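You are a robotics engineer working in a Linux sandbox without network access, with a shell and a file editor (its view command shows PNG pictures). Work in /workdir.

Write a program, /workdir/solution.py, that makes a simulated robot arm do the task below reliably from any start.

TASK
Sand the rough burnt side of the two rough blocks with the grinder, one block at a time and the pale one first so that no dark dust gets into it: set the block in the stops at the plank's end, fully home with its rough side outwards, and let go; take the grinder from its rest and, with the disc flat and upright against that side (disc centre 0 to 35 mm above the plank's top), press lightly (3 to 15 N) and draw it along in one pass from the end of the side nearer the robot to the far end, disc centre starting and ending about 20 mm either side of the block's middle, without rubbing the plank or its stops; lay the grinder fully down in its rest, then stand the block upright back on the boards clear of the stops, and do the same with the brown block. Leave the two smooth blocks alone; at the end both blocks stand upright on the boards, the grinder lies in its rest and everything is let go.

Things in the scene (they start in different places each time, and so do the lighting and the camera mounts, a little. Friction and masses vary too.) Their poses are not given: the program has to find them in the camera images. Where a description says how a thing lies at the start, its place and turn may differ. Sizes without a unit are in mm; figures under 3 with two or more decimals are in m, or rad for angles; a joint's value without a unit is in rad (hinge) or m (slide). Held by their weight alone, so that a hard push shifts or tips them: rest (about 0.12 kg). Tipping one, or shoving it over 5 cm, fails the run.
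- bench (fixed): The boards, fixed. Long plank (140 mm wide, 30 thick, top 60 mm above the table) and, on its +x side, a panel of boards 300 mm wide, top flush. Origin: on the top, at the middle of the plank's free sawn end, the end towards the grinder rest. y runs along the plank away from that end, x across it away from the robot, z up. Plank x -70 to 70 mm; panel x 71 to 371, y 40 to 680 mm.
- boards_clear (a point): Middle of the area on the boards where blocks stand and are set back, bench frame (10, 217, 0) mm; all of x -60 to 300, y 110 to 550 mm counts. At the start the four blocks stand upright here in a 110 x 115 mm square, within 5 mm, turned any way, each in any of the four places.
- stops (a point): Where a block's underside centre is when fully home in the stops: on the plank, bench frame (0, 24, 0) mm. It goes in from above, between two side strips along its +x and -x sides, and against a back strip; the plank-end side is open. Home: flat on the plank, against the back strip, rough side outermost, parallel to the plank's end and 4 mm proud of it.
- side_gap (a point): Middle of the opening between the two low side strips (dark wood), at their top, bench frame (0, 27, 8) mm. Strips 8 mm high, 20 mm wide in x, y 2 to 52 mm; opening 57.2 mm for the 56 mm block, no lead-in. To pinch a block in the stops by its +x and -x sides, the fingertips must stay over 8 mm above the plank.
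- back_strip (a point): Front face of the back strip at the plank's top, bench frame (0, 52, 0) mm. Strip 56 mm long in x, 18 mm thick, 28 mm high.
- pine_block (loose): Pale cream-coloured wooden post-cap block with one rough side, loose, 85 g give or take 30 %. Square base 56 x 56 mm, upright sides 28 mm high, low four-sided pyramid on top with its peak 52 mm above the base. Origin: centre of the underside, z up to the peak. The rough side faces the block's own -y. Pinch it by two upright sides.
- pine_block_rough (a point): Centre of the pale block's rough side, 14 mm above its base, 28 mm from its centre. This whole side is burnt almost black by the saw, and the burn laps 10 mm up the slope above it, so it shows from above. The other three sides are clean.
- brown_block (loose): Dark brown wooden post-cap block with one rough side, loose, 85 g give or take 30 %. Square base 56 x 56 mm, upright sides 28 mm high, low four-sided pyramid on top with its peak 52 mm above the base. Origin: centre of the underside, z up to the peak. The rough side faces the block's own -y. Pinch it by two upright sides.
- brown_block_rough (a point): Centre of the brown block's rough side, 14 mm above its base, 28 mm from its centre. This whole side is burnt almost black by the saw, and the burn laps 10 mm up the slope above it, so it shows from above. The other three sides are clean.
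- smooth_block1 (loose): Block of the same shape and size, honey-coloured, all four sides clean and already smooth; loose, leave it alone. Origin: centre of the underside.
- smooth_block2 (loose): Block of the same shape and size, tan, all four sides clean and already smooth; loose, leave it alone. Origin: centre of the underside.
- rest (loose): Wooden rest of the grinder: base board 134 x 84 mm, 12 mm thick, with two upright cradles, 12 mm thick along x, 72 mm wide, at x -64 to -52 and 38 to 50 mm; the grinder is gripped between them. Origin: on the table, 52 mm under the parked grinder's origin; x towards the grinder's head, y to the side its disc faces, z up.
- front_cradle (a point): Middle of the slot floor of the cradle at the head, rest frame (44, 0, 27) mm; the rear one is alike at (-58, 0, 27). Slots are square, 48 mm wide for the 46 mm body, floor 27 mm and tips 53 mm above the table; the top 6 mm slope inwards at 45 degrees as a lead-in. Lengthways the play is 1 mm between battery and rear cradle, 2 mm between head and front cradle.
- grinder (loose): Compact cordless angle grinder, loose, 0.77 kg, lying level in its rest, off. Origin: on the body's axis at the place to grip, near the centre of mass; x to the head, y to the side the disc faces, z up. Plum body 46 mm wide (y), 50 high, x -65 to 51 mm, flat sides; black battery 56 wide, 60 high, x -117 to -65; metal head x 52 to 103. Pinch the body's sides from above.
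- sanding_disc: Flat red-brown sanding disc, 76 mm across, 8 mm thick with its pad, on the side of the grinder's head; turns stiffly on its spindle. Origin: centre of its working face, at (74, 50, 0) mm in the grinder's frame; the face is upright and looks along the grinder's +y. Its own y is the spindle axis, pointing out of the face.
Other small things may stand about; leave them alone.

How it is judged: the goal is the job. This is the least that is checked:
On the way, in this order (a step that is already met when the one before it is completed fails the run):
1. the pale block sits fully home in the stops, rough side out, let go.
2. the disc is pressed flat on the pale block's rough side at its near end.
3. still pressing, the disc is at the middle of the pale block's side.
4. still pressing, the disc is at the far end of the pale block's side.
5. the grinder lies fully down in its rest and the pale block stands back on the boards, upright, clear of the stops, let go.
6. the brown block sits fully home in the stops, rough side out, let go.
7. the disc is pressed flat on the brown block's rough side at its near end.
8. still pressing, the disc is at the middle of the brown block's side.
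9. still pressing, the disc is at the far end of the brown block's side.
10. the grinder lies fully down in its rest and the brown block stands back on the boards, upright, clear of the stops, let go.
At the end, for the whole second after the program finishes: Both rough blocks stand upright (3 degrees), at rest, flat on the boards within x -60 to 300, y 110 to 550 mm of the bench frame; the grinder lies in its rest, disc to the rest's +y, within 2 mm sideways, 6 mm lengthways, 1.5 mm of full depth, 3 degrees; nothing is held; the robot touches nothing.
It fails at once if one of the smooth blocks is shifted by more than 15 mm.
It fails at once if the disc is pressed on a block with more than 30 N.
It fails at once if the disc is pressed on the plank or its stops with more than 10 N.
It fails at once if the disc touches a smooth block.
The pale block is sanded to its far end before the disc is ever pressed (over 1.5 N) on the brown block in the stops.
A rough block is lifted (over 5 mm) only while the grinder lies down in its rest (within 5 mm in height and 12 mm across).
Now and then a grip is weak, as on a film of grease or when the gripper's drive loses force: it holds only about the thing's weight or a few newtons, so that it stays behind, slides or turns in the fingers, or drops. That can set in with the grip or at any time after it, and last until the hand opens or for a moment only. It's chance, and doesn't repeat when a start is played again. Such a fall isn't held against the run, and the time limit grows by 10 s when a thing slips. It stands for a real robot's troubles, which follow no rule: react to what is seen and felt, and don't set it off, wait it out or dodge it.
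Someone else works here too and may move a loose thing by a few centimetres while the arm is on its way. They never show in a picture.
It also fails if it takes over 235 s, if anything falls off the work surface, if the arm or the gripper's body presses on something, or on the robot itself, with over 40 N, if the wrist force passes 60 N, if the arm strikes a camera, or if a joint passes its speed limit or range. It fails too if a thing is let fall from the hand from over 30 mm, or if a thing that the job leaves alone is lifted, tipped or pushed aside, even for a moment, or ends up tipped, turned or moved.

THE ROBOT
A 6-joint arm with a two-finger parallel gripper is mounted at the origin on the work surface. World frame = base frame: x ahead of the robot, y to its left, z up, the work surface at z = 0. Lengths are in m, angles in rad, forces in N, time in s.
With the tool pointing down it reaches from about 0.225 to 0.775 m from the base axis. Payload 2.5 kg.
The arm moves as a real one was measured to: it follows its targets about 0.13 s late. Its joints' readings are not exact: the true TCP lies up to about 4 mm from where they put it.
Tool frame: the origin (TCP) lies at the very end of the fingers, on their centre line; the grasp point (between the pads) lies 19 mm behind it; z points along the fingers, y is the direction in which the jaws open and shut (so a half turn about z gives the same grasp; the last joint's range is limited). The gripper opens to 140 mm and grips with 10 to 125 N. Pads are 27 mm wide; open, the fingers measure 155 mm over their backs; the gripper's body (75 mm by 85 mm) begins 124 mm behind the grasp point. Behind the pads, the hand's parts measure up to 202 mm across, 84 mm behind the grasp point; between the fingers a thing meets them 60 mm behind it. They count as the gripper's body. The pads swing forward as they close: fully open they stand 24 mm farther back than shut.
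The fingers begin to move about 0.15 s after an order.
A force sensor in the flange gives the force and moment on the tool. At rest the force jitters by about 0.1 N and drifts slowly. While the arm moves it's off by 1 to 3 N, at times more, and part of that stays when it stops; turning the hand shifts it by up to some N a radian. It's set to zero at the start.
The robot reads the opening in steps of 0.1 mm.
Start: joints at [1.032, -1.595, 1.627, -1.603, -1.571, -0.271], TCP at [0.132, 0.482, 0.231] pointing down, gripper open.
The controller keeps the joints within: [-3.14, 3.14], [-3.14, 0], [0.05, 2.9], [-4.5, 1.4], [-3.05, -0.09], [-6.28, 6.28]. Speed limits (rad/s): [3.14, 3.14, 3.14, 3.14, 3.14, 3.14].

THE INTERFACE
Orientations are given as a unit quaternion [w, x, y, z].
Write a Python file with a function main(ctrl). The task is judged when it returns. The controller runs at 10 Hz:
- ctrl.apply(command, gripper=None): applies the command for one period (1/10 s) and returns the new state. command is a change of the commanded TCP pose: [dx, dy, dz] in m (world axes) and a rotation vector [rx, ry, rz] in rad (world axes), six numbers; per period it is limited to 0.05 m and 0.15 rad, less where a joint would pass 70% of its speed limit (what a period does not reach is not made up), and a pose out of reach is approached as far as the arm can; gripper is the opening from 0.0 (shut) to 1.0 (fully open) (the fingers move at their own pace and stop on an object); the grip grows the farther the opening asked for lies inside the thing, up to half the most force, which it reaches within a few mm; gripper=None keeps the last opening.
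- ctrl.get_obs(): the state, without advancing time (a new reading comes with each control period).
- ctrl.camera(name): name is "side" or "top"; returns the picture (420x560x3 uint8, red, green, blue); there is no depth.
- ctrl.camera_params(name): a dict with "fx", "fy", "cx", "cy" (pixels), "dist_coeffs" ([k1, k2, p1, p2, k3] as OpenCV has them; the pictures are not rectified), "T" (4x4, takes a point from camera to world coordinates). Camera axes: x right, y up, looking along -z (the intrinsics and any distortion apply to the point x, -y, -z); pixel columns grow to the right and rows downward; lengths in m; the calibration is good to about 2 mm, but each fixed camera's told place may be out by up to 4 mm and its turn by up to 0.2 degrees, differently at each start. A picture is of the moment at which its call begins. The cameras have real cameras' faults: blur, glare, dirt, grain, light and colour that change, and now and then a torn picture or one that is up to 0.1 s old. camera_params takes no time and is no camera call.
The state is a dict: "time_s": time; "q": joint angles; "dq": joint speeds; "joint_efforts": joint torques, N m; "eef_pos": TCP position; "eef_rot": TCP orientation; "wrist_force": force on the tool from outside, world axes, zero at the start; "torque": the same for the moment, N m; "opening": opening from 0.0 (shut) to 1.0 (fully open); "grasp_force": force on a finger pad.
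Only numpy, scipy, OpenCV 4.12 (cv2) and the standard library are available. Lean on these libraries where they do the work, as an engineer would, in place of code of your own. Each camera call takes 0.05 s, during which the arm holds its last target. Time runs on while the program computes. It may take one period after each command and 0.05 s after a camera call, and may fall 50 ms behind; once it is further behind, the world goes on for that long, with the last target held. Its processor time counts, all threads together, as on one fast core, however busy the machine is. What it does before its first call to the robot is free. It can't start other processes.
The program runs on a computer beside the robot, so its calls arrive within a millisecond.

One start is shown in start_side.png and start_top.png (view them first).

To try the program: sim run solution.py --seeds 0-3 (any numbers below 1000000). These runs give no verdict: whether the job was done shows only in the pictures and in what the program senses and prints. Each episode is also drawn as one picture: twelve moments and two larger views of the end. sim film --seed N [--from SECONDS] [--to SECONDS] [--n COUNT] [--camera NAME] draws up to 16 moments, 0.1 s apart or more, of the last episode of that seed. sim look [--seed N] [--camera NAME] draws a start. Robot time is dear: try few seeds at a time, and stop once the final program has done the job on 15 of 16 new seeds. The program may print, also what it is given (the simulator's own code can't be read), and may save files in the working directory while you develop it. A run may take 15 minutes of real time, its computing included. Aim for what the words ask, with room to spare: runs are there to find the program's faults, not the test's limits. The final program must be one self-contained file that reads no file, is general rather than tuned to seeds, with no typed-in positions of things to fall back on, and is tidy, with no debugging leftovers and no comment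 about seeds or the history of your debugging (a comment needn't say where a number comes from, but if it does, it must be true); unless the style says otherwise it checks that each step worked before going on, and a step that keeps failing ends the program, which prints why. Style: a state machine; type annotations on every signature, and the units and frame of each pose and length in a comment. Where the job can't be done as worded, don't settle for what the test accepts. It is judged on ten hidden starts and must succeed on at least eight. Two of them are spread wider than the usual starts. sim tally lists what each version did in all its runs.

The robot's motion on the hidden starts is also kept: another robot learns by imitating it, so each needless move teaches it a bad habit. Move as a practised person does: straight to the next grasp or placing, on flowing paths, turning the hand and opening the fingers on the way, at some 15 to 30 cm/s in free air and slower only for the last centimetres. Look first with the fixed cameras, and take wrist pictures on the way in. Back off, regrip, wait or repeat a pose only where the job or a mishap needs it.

View /workdir/start_side.png

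View /workdir/start_top.png

```bash
cd /workdir; ls -la; sim --help; sim run --help; sim look --help; sim film --help; nproc; python3 -V; python3 -c "import matplotlib"
```

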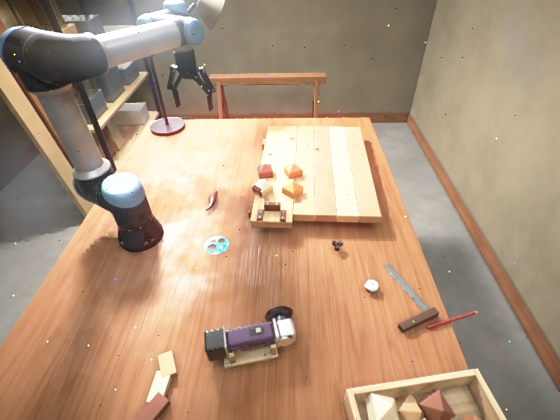

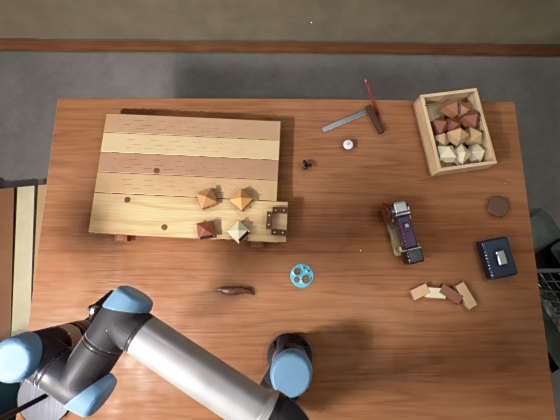

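```text
total 536
drwxr-xr-x  3 agent agent   4096 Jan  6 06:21 .
drwxr-xr-x 23 root  root    4096 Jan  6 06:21 ..
drwxr-xr-x  2 agent agent   4096 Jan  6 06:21 pics
-rw-r--r--  1 agent agent 273843 Jan  1  1970 start_side.png
-rw-r--r--  1 agent agent 259562 Jan  1  1970 start_top.png
usage: sim [-h] {run,look,film,tally} ...

positional arguments:
  {run,look,film,tally}

options:
  -h, --help            show this help message and exit
usage: sim run [-h] [--seeds SEEDS] [--film] program

positional arguments:
  program

options:
  -h, --help     show this help message and exit
  --seeds SEEDS
  --film
usage: sim look [-h] [--seed SEED] [--camera CAMERA]

options:
  -h, --help       show this help message and exit
  --seed SEED
  --camera CAMERA
usage: sim film [-h] [--seed SEED] [--from START] [--to STOP] [--n N]
                [--camera CAMERA]

options:
  -h, --help       show this help message and exit
  --seed SEED
  --from START
  --to STOP
  --n N
  --camera CAMERA
4
Python 3.13.15
Traceback (most recent call last):
  File "<string>", line 1, in <module>
    import matplotlib
ModuleNotFoundError: No module named 'matplotlib'
```

```bash
cd /workdir; mkdir -p dev data; cat > dev/cap.py <<'E'
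import numpy as np, cv2, pickle, time, os
def main(ctrl):
    o=ctrl.get_obs()
    d={'obs':o}
    for c in ('top','side'):
        d[c+'_p']=ctrl.camera_params(c)
        d[c]=[]
    for i in range(5):
        for c in ('top','side'):
            d[c].append(ctrl.camera(c))
    n=len(os.listdir('/workdir/data'))
    print(n,o,d['top_p'],d['side_p'],ctrl.get_obs()['time_s'],os.getcwd())
    pickle.dump(d,open('/workdir/data/c%03d.pkl'%n,'wb'))
E
time sim run dev/cap.py --seeds 0-1; ls data pics; sim tally
```

```bash
cd /workdir; python3 -c "
import cv2,numpy as np
a=cv2.imread('start_top.png');b=cv2.imread('start_side.png')
f=lambda i:cv2.resize(i,None,fx=6,fy=6,interpolation=cv2.INTER_CUBIC)
cv2.imwrite('pics/z.png',np.vstack([np.hstack([f(a[170:270,180:300]),f(a[180:280,350:470])]),np.hstack([f(b[145:245,220:340]),f(b[285:385,190:310])])]))"
```

View /workdir/pics/z.png

```text
seed 0: ran (1.8 s)
  peaks (forces smoothed over 0.04 s; joint_speed as a share of its limit): {'wrist_N': 0.02, 'joint_speed': 0.0}
  printed:
    0 {'time_s': 0.0, 'q': array([ 1.031664, -1.594512,  1.62726 , -1.603488, -1.5708  , -0.27138 ]), 'dq': array([ 0.00173628, -0.00128781, -0.00465749, -0.00056648, -0.00336386,
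            0.00020987]), 'joint_efforts': array([ 5.13994343e-02, -2.24031766e+01, -2.36855127e+01, -2.70344779e+00,
           -2.09711786e-02,  2.67699278e-02]), 'eef_pos': array([0.13230513, 0.48216017, 0.23117393]), 'eef_rot': array([ 1.21555855e-05,  7.95161783e-01,  6.06397344e-01, -2.54713919e-05]), 'wrist_force': array([0., 0., 0.]), 'torque': array([-6.67417568e-05, -9.39077840e-04,  5.68057952e-04]), 'grasp_force': 0.0, 'opening': 0.9999428571428571} {'fx': 342.97375, 'fy': 342.57124999999996, 'cx': 283.70875, 'cy': 212.5975, 'dist_coeffs': array([-5.293e-02,  5.821e-02,  7.000e-05,  2.400e-04, -1.911e-02]), 'T': array([[-0.00586644,  0.98110023, -0.1934113 ,  0.27555846],
           [-0.99998109, -0.00539827,  0.00294754,  0.01635412],
           [ 0.00184775,  0.19342493,  0.98111334,  1.19267038],
           [ 0.        ,  0.        ,  0.        ,  1.        ]])} {'fx': 343.7175, 'fy': 343.1925, 'cx': 281.565, 'cy': 212.78125, 'dist_coeffs': array([-0.05363,  0.0599 ,  0.00045,  0.00134, -0.0205 ]), 'T': array([[ 0.99962749, -0.02338557,  0.01407139,  0.51533107],
           [ 0.02612049,  0.67026657, -0.7416606 , -0.82837531],
           [ 0.00791258,  0.74175187,  0.67062773,  0.83536501],
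           [ 0.        ,  0.        ,  0.        ,  1.        ]])} 0.5 /workdir
seed 1: ran (1.8 s)
  peaks (forces smoothed over 0.04 s; joint_speed as a share of its limit): {'wrist_N': 0.02, 'joint_speed': 0.0}
  printed:
    1 {'time_s': 0.0, 'q': array([ 1.031712, -1.594488,  1.627212, -1.603524, -1.570788, -0.271284]), 'dq': array([-0.00087076,  0.00054997, -0.00410145,  0.00084565,  0.00389072,
            0.00349935]), 'joint_efforts': array([  0.06591645, -22.49096096, -23.65237987,  -2.69350611,
             0.0530043 ,   0.06233265]), 'eef_pos': array([0.13229443, 0.48219536, 0.23118958]), 'eef_rot': array([-4.54766787e-06,  7.95176336e-01,  6.06378260e-01,  1.60325306e-07]), 'wrist_force': array([0., 0., 0.]), 'torque': array([0.01088445, 0.00725588, 0.00410138]), 'grasp_force': 0.0, 'opening': 0.9999428571428571} {'fx': 342.97375, 'fy': 342.57124999999996, 'cx': 283.70875, 'cy': 212.5975, 'dist_coeffs': array([-5.293e-02,  5.821e-02,  7.000e-05,  2.400e-04, -1.911e-02]), 'T': array([[-4.17275039e-02,  9.78647005e-01, -2.01268117e-01,
             2.60525986e-01],
           [-9.99097054e-01, -4.24823690e-02,  5.69305588e-04,
             2.61716961e-02],
           [-7.99319720e-03,  2.01110138e-01,  9.79536023e-01,
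             1.21531776e+00],
           [ 0.00000000e+00,  0.00000000e+00,  0.00000000e+00,
             1.00000000e+00]])} {'fx': 343.7175, 'fy': 343.1925, 'cx': 281.565, 'cy': 212.78125, 'dist_coeffs': array([-0.05363,  0.0599 ,  0.00045,  0.00134, -0.0205 ]), 'T': array([[ 0.99979   ,  0.0128456 ,  0.01596688,  0.51484197],
           [ 0.00299874,  0.67905515, -0.73408114, -0.8138385 ],
           [-0.0202721 ,  0.73397486,  0.67887403,  0.849543  ],
           [ 0.        ,  0.        ,  0.        ,  1.        ]])} 0.5 /workdir
2 run
data:
c000.pkl
c001.pkl

pics:
version 1, dev/cap.py: 2 runs, on seeds 0-1; peak wrist force 0 N, highest fall 0 mm, largest shift of a thing to be left alone 0 mm
The program as it stands hasn't run.

real	0m17.921s
user	0m0.066s
sys	0m0.025s
```

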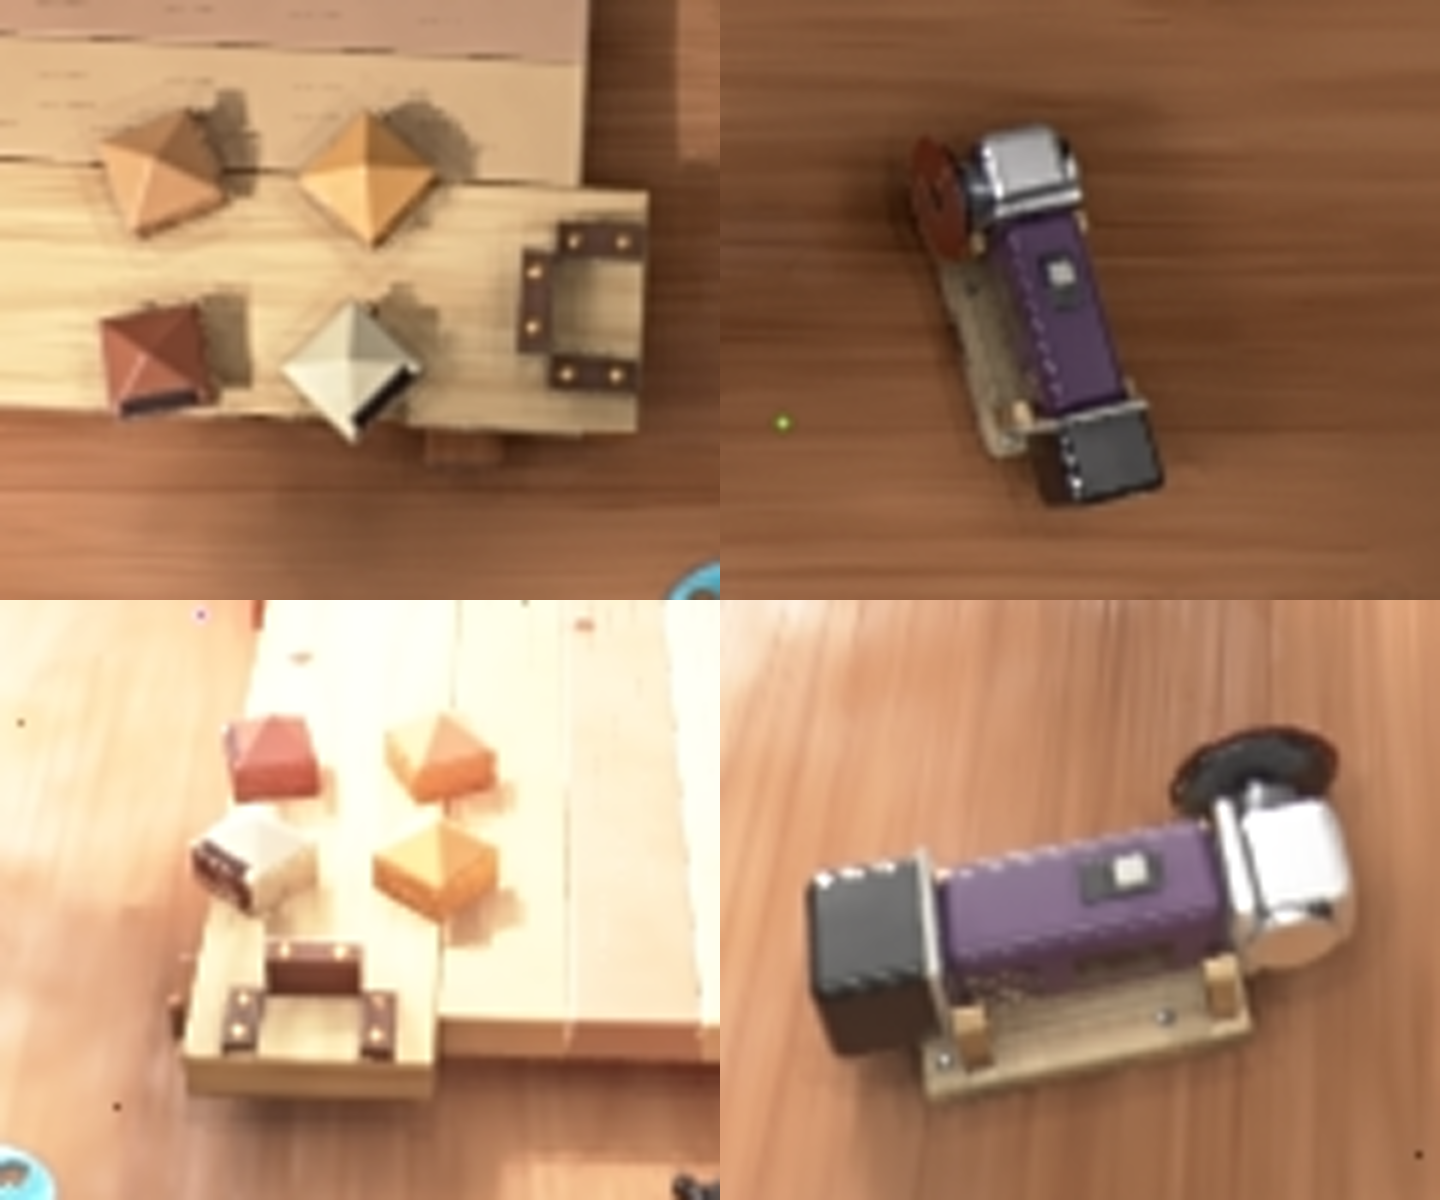

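```bash
cd /workdir; sed -i '/print(n/d' dev/cap.py; sim run dev/cap.py --seeds 2-23 | grep -c ran; python3 -c "
import cv2,numpy as np,pickle
D=[pickle.load(open('data/c%03d.pkl'%i,'rb')) for i in range(24)]
for c in ('top','side'):
  for k in range(2):
    ims=[d[c][0][...,::-1] for d in D[12*k:12*k+12]]
    cv2.imwrite('pics/m_%s%d.png'%(c,k),np.vstack([np.hstack(ims[i*3:i*3+3]) for i in range(4)]))
"
```

View /workdir/pics/m_top0.png

View /workdir/pics/m_side0.png

View /workdir/pics/m_top1.png

```text
22
```

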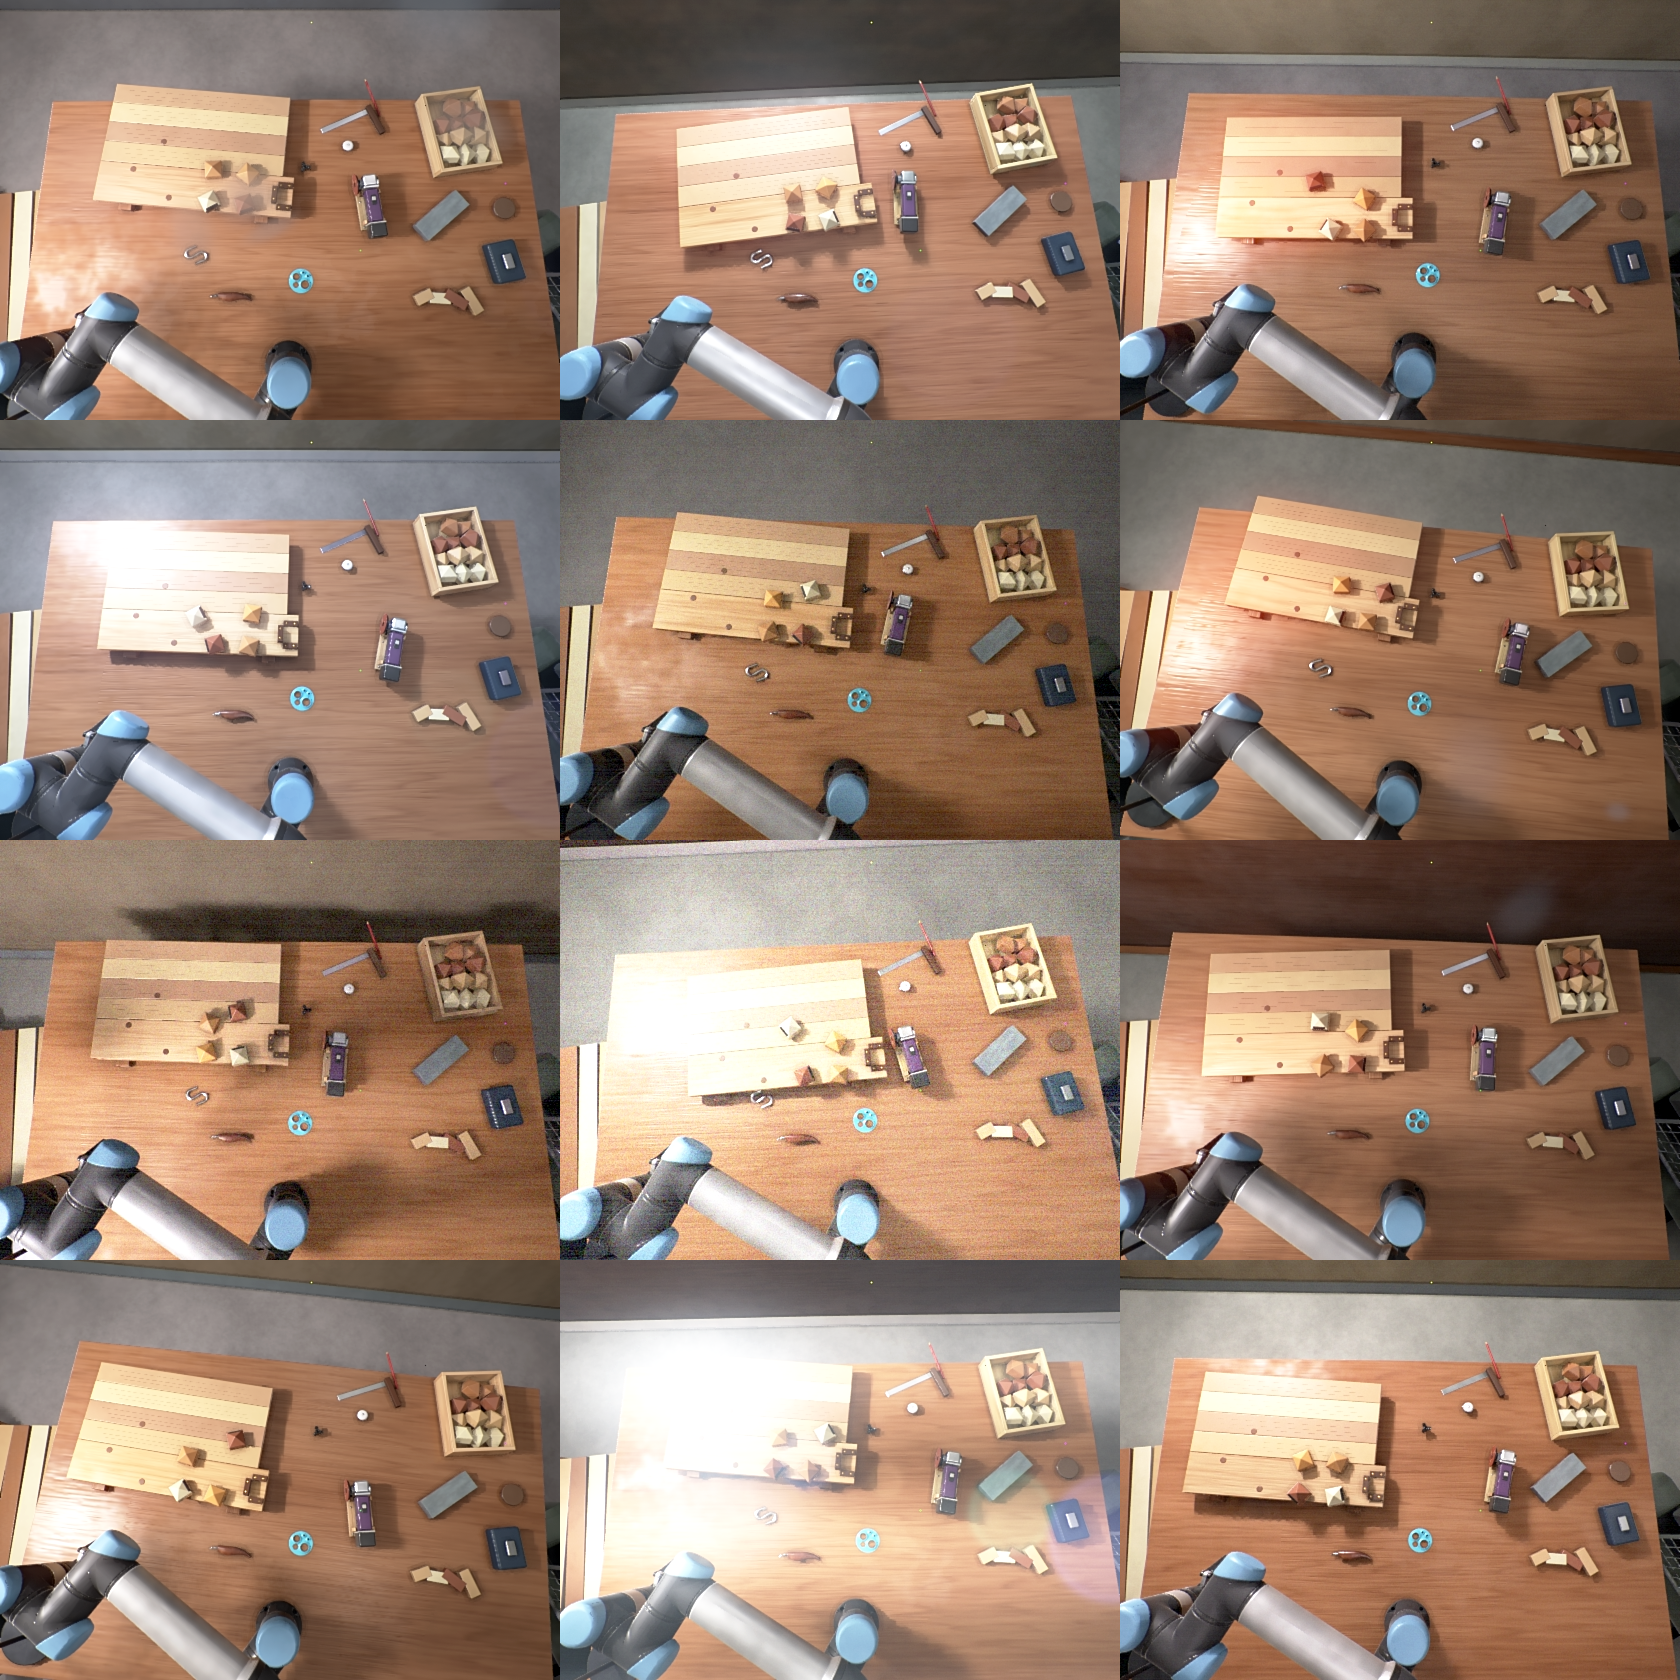

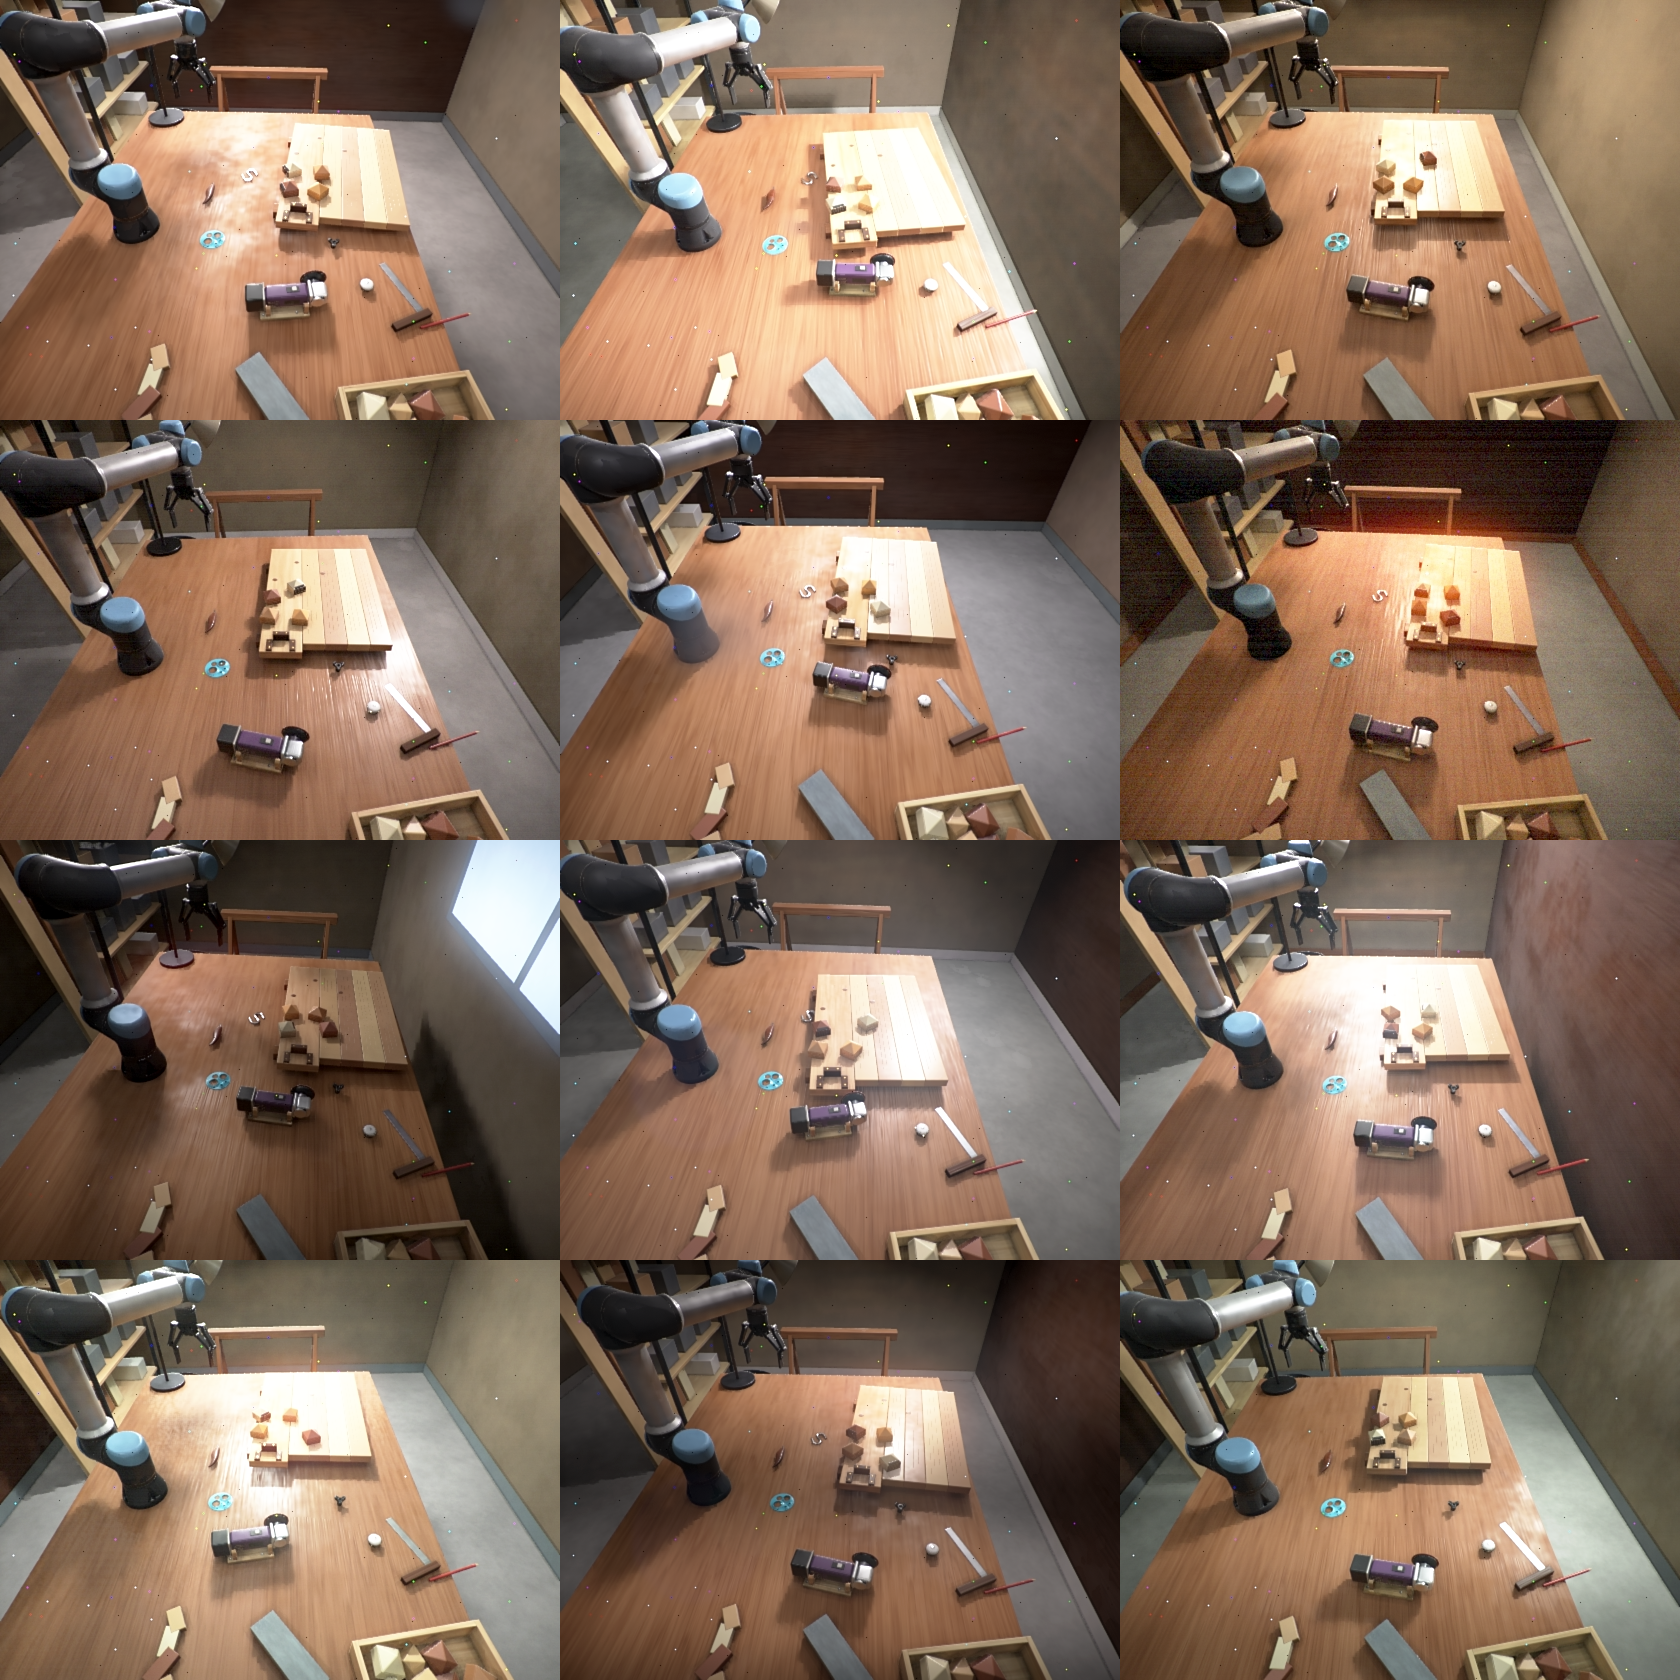

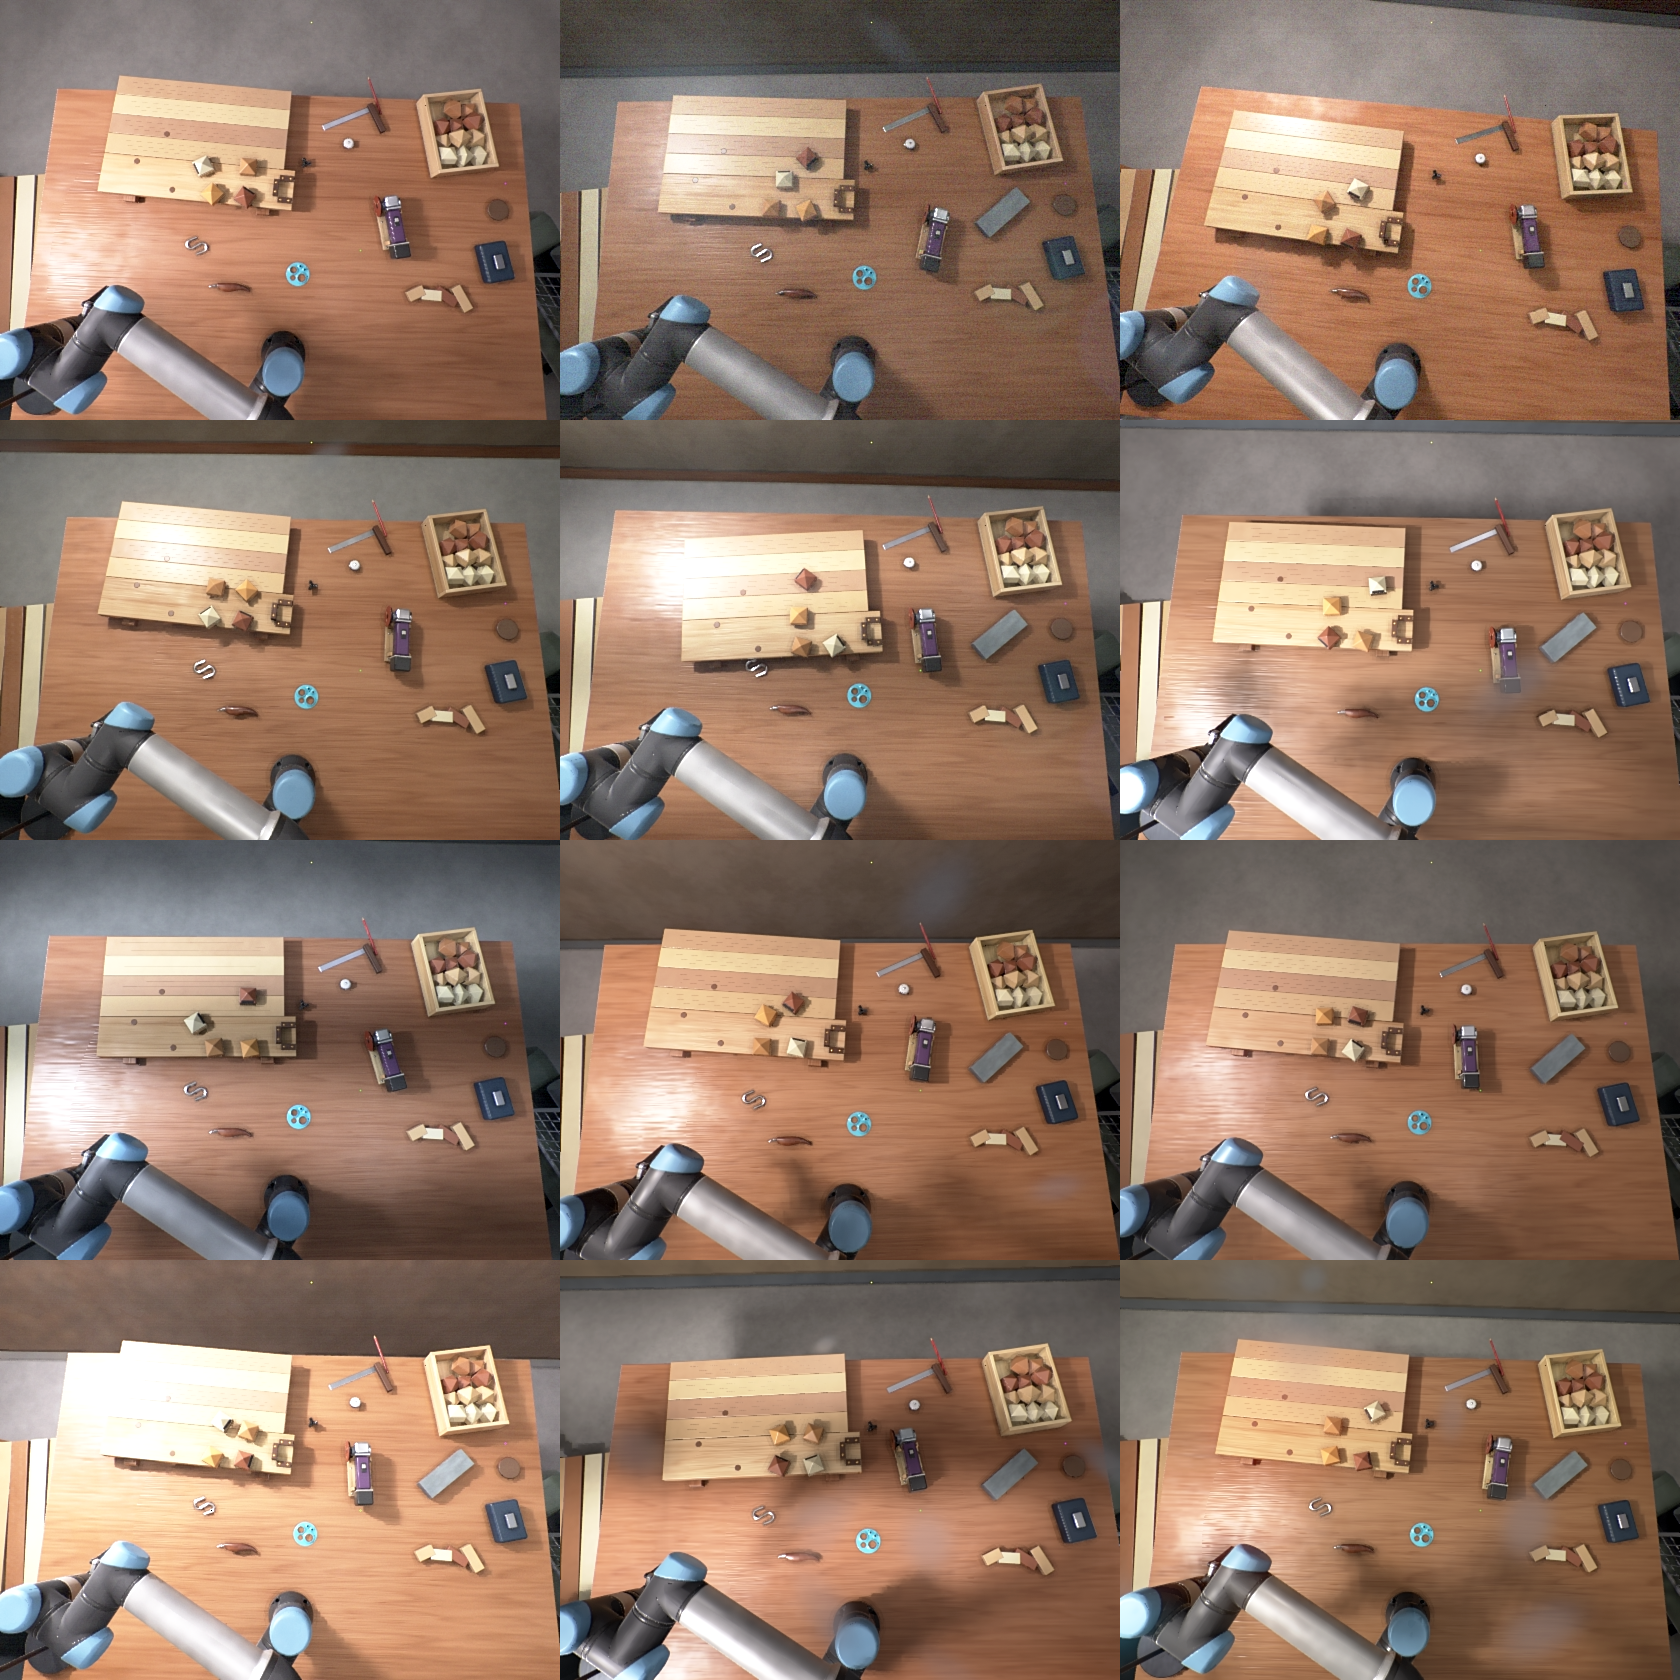

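```bash
cd /workdir; cat > dev/crop.py <<'E'
import cv2,numpy as np,pickle
D=[pickle.load(open('data/c%03d.pkl'%i,'rb')) for i in range(24)]
f=lambda i,s=4:cv2.resize(i,None,fx=s,fy=s,interpolation=cv2.INTER_CUBIC)
ims=[]
for i in (0,1,5,7,10,21):
    d=D[i]
    ims.append(np.hstack([f(np.median(d['top'],0).astype(np.uint8)[160:260,190:410,::-1]),f(np.median(d['side'],0).astype(np.uint8)[140:240,230:350,::-1])]))
cv2.imwrite('pics/z.png',np.vstack(ims[:3]));cv2.imwrite('pics/z2.png',np.vstack(ims[3:]))
for i in (0,5,7,10):
    print([np.round(np.array([x.mean() for x in D[i][c]]),1) for c in ('top','side')],[np.std(np.array(D[i][c],float),0).mean().round(1) for c in ('top','side')])
E
python3 dev/crop.py
```

View /workdir/pics/z.png

View /workdir/pics/z2.png

```text
[array([128.6, 128.6, 128.6, 128.6, 128.6]), array([116.5, 116.5,  94.9, 116.5, 125.1])] [np.float64(0.2), np.float64(10.1)]
[array([116.2, 112.6, 106.7, 110.2, 111.4]), array([93. , 91.8, 91.3, 91.3, 91.3])] [np.float64(4.6), np.float64(5.2)]
[array([182.1, 182.1, 184.1, 186.7, 182.2]), array([109.5, 109.5, 109.5, 109.5, 109.5])] [np.float64(6.3), np.float64(0.9)]
[array([179.6, 183.6, 189.9, 194.5, 191.1]), array([ 76.8, 147.9, 131.5, 125.8, 132.2])] [np.float64(16.3), np.float64(28.9)]
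```

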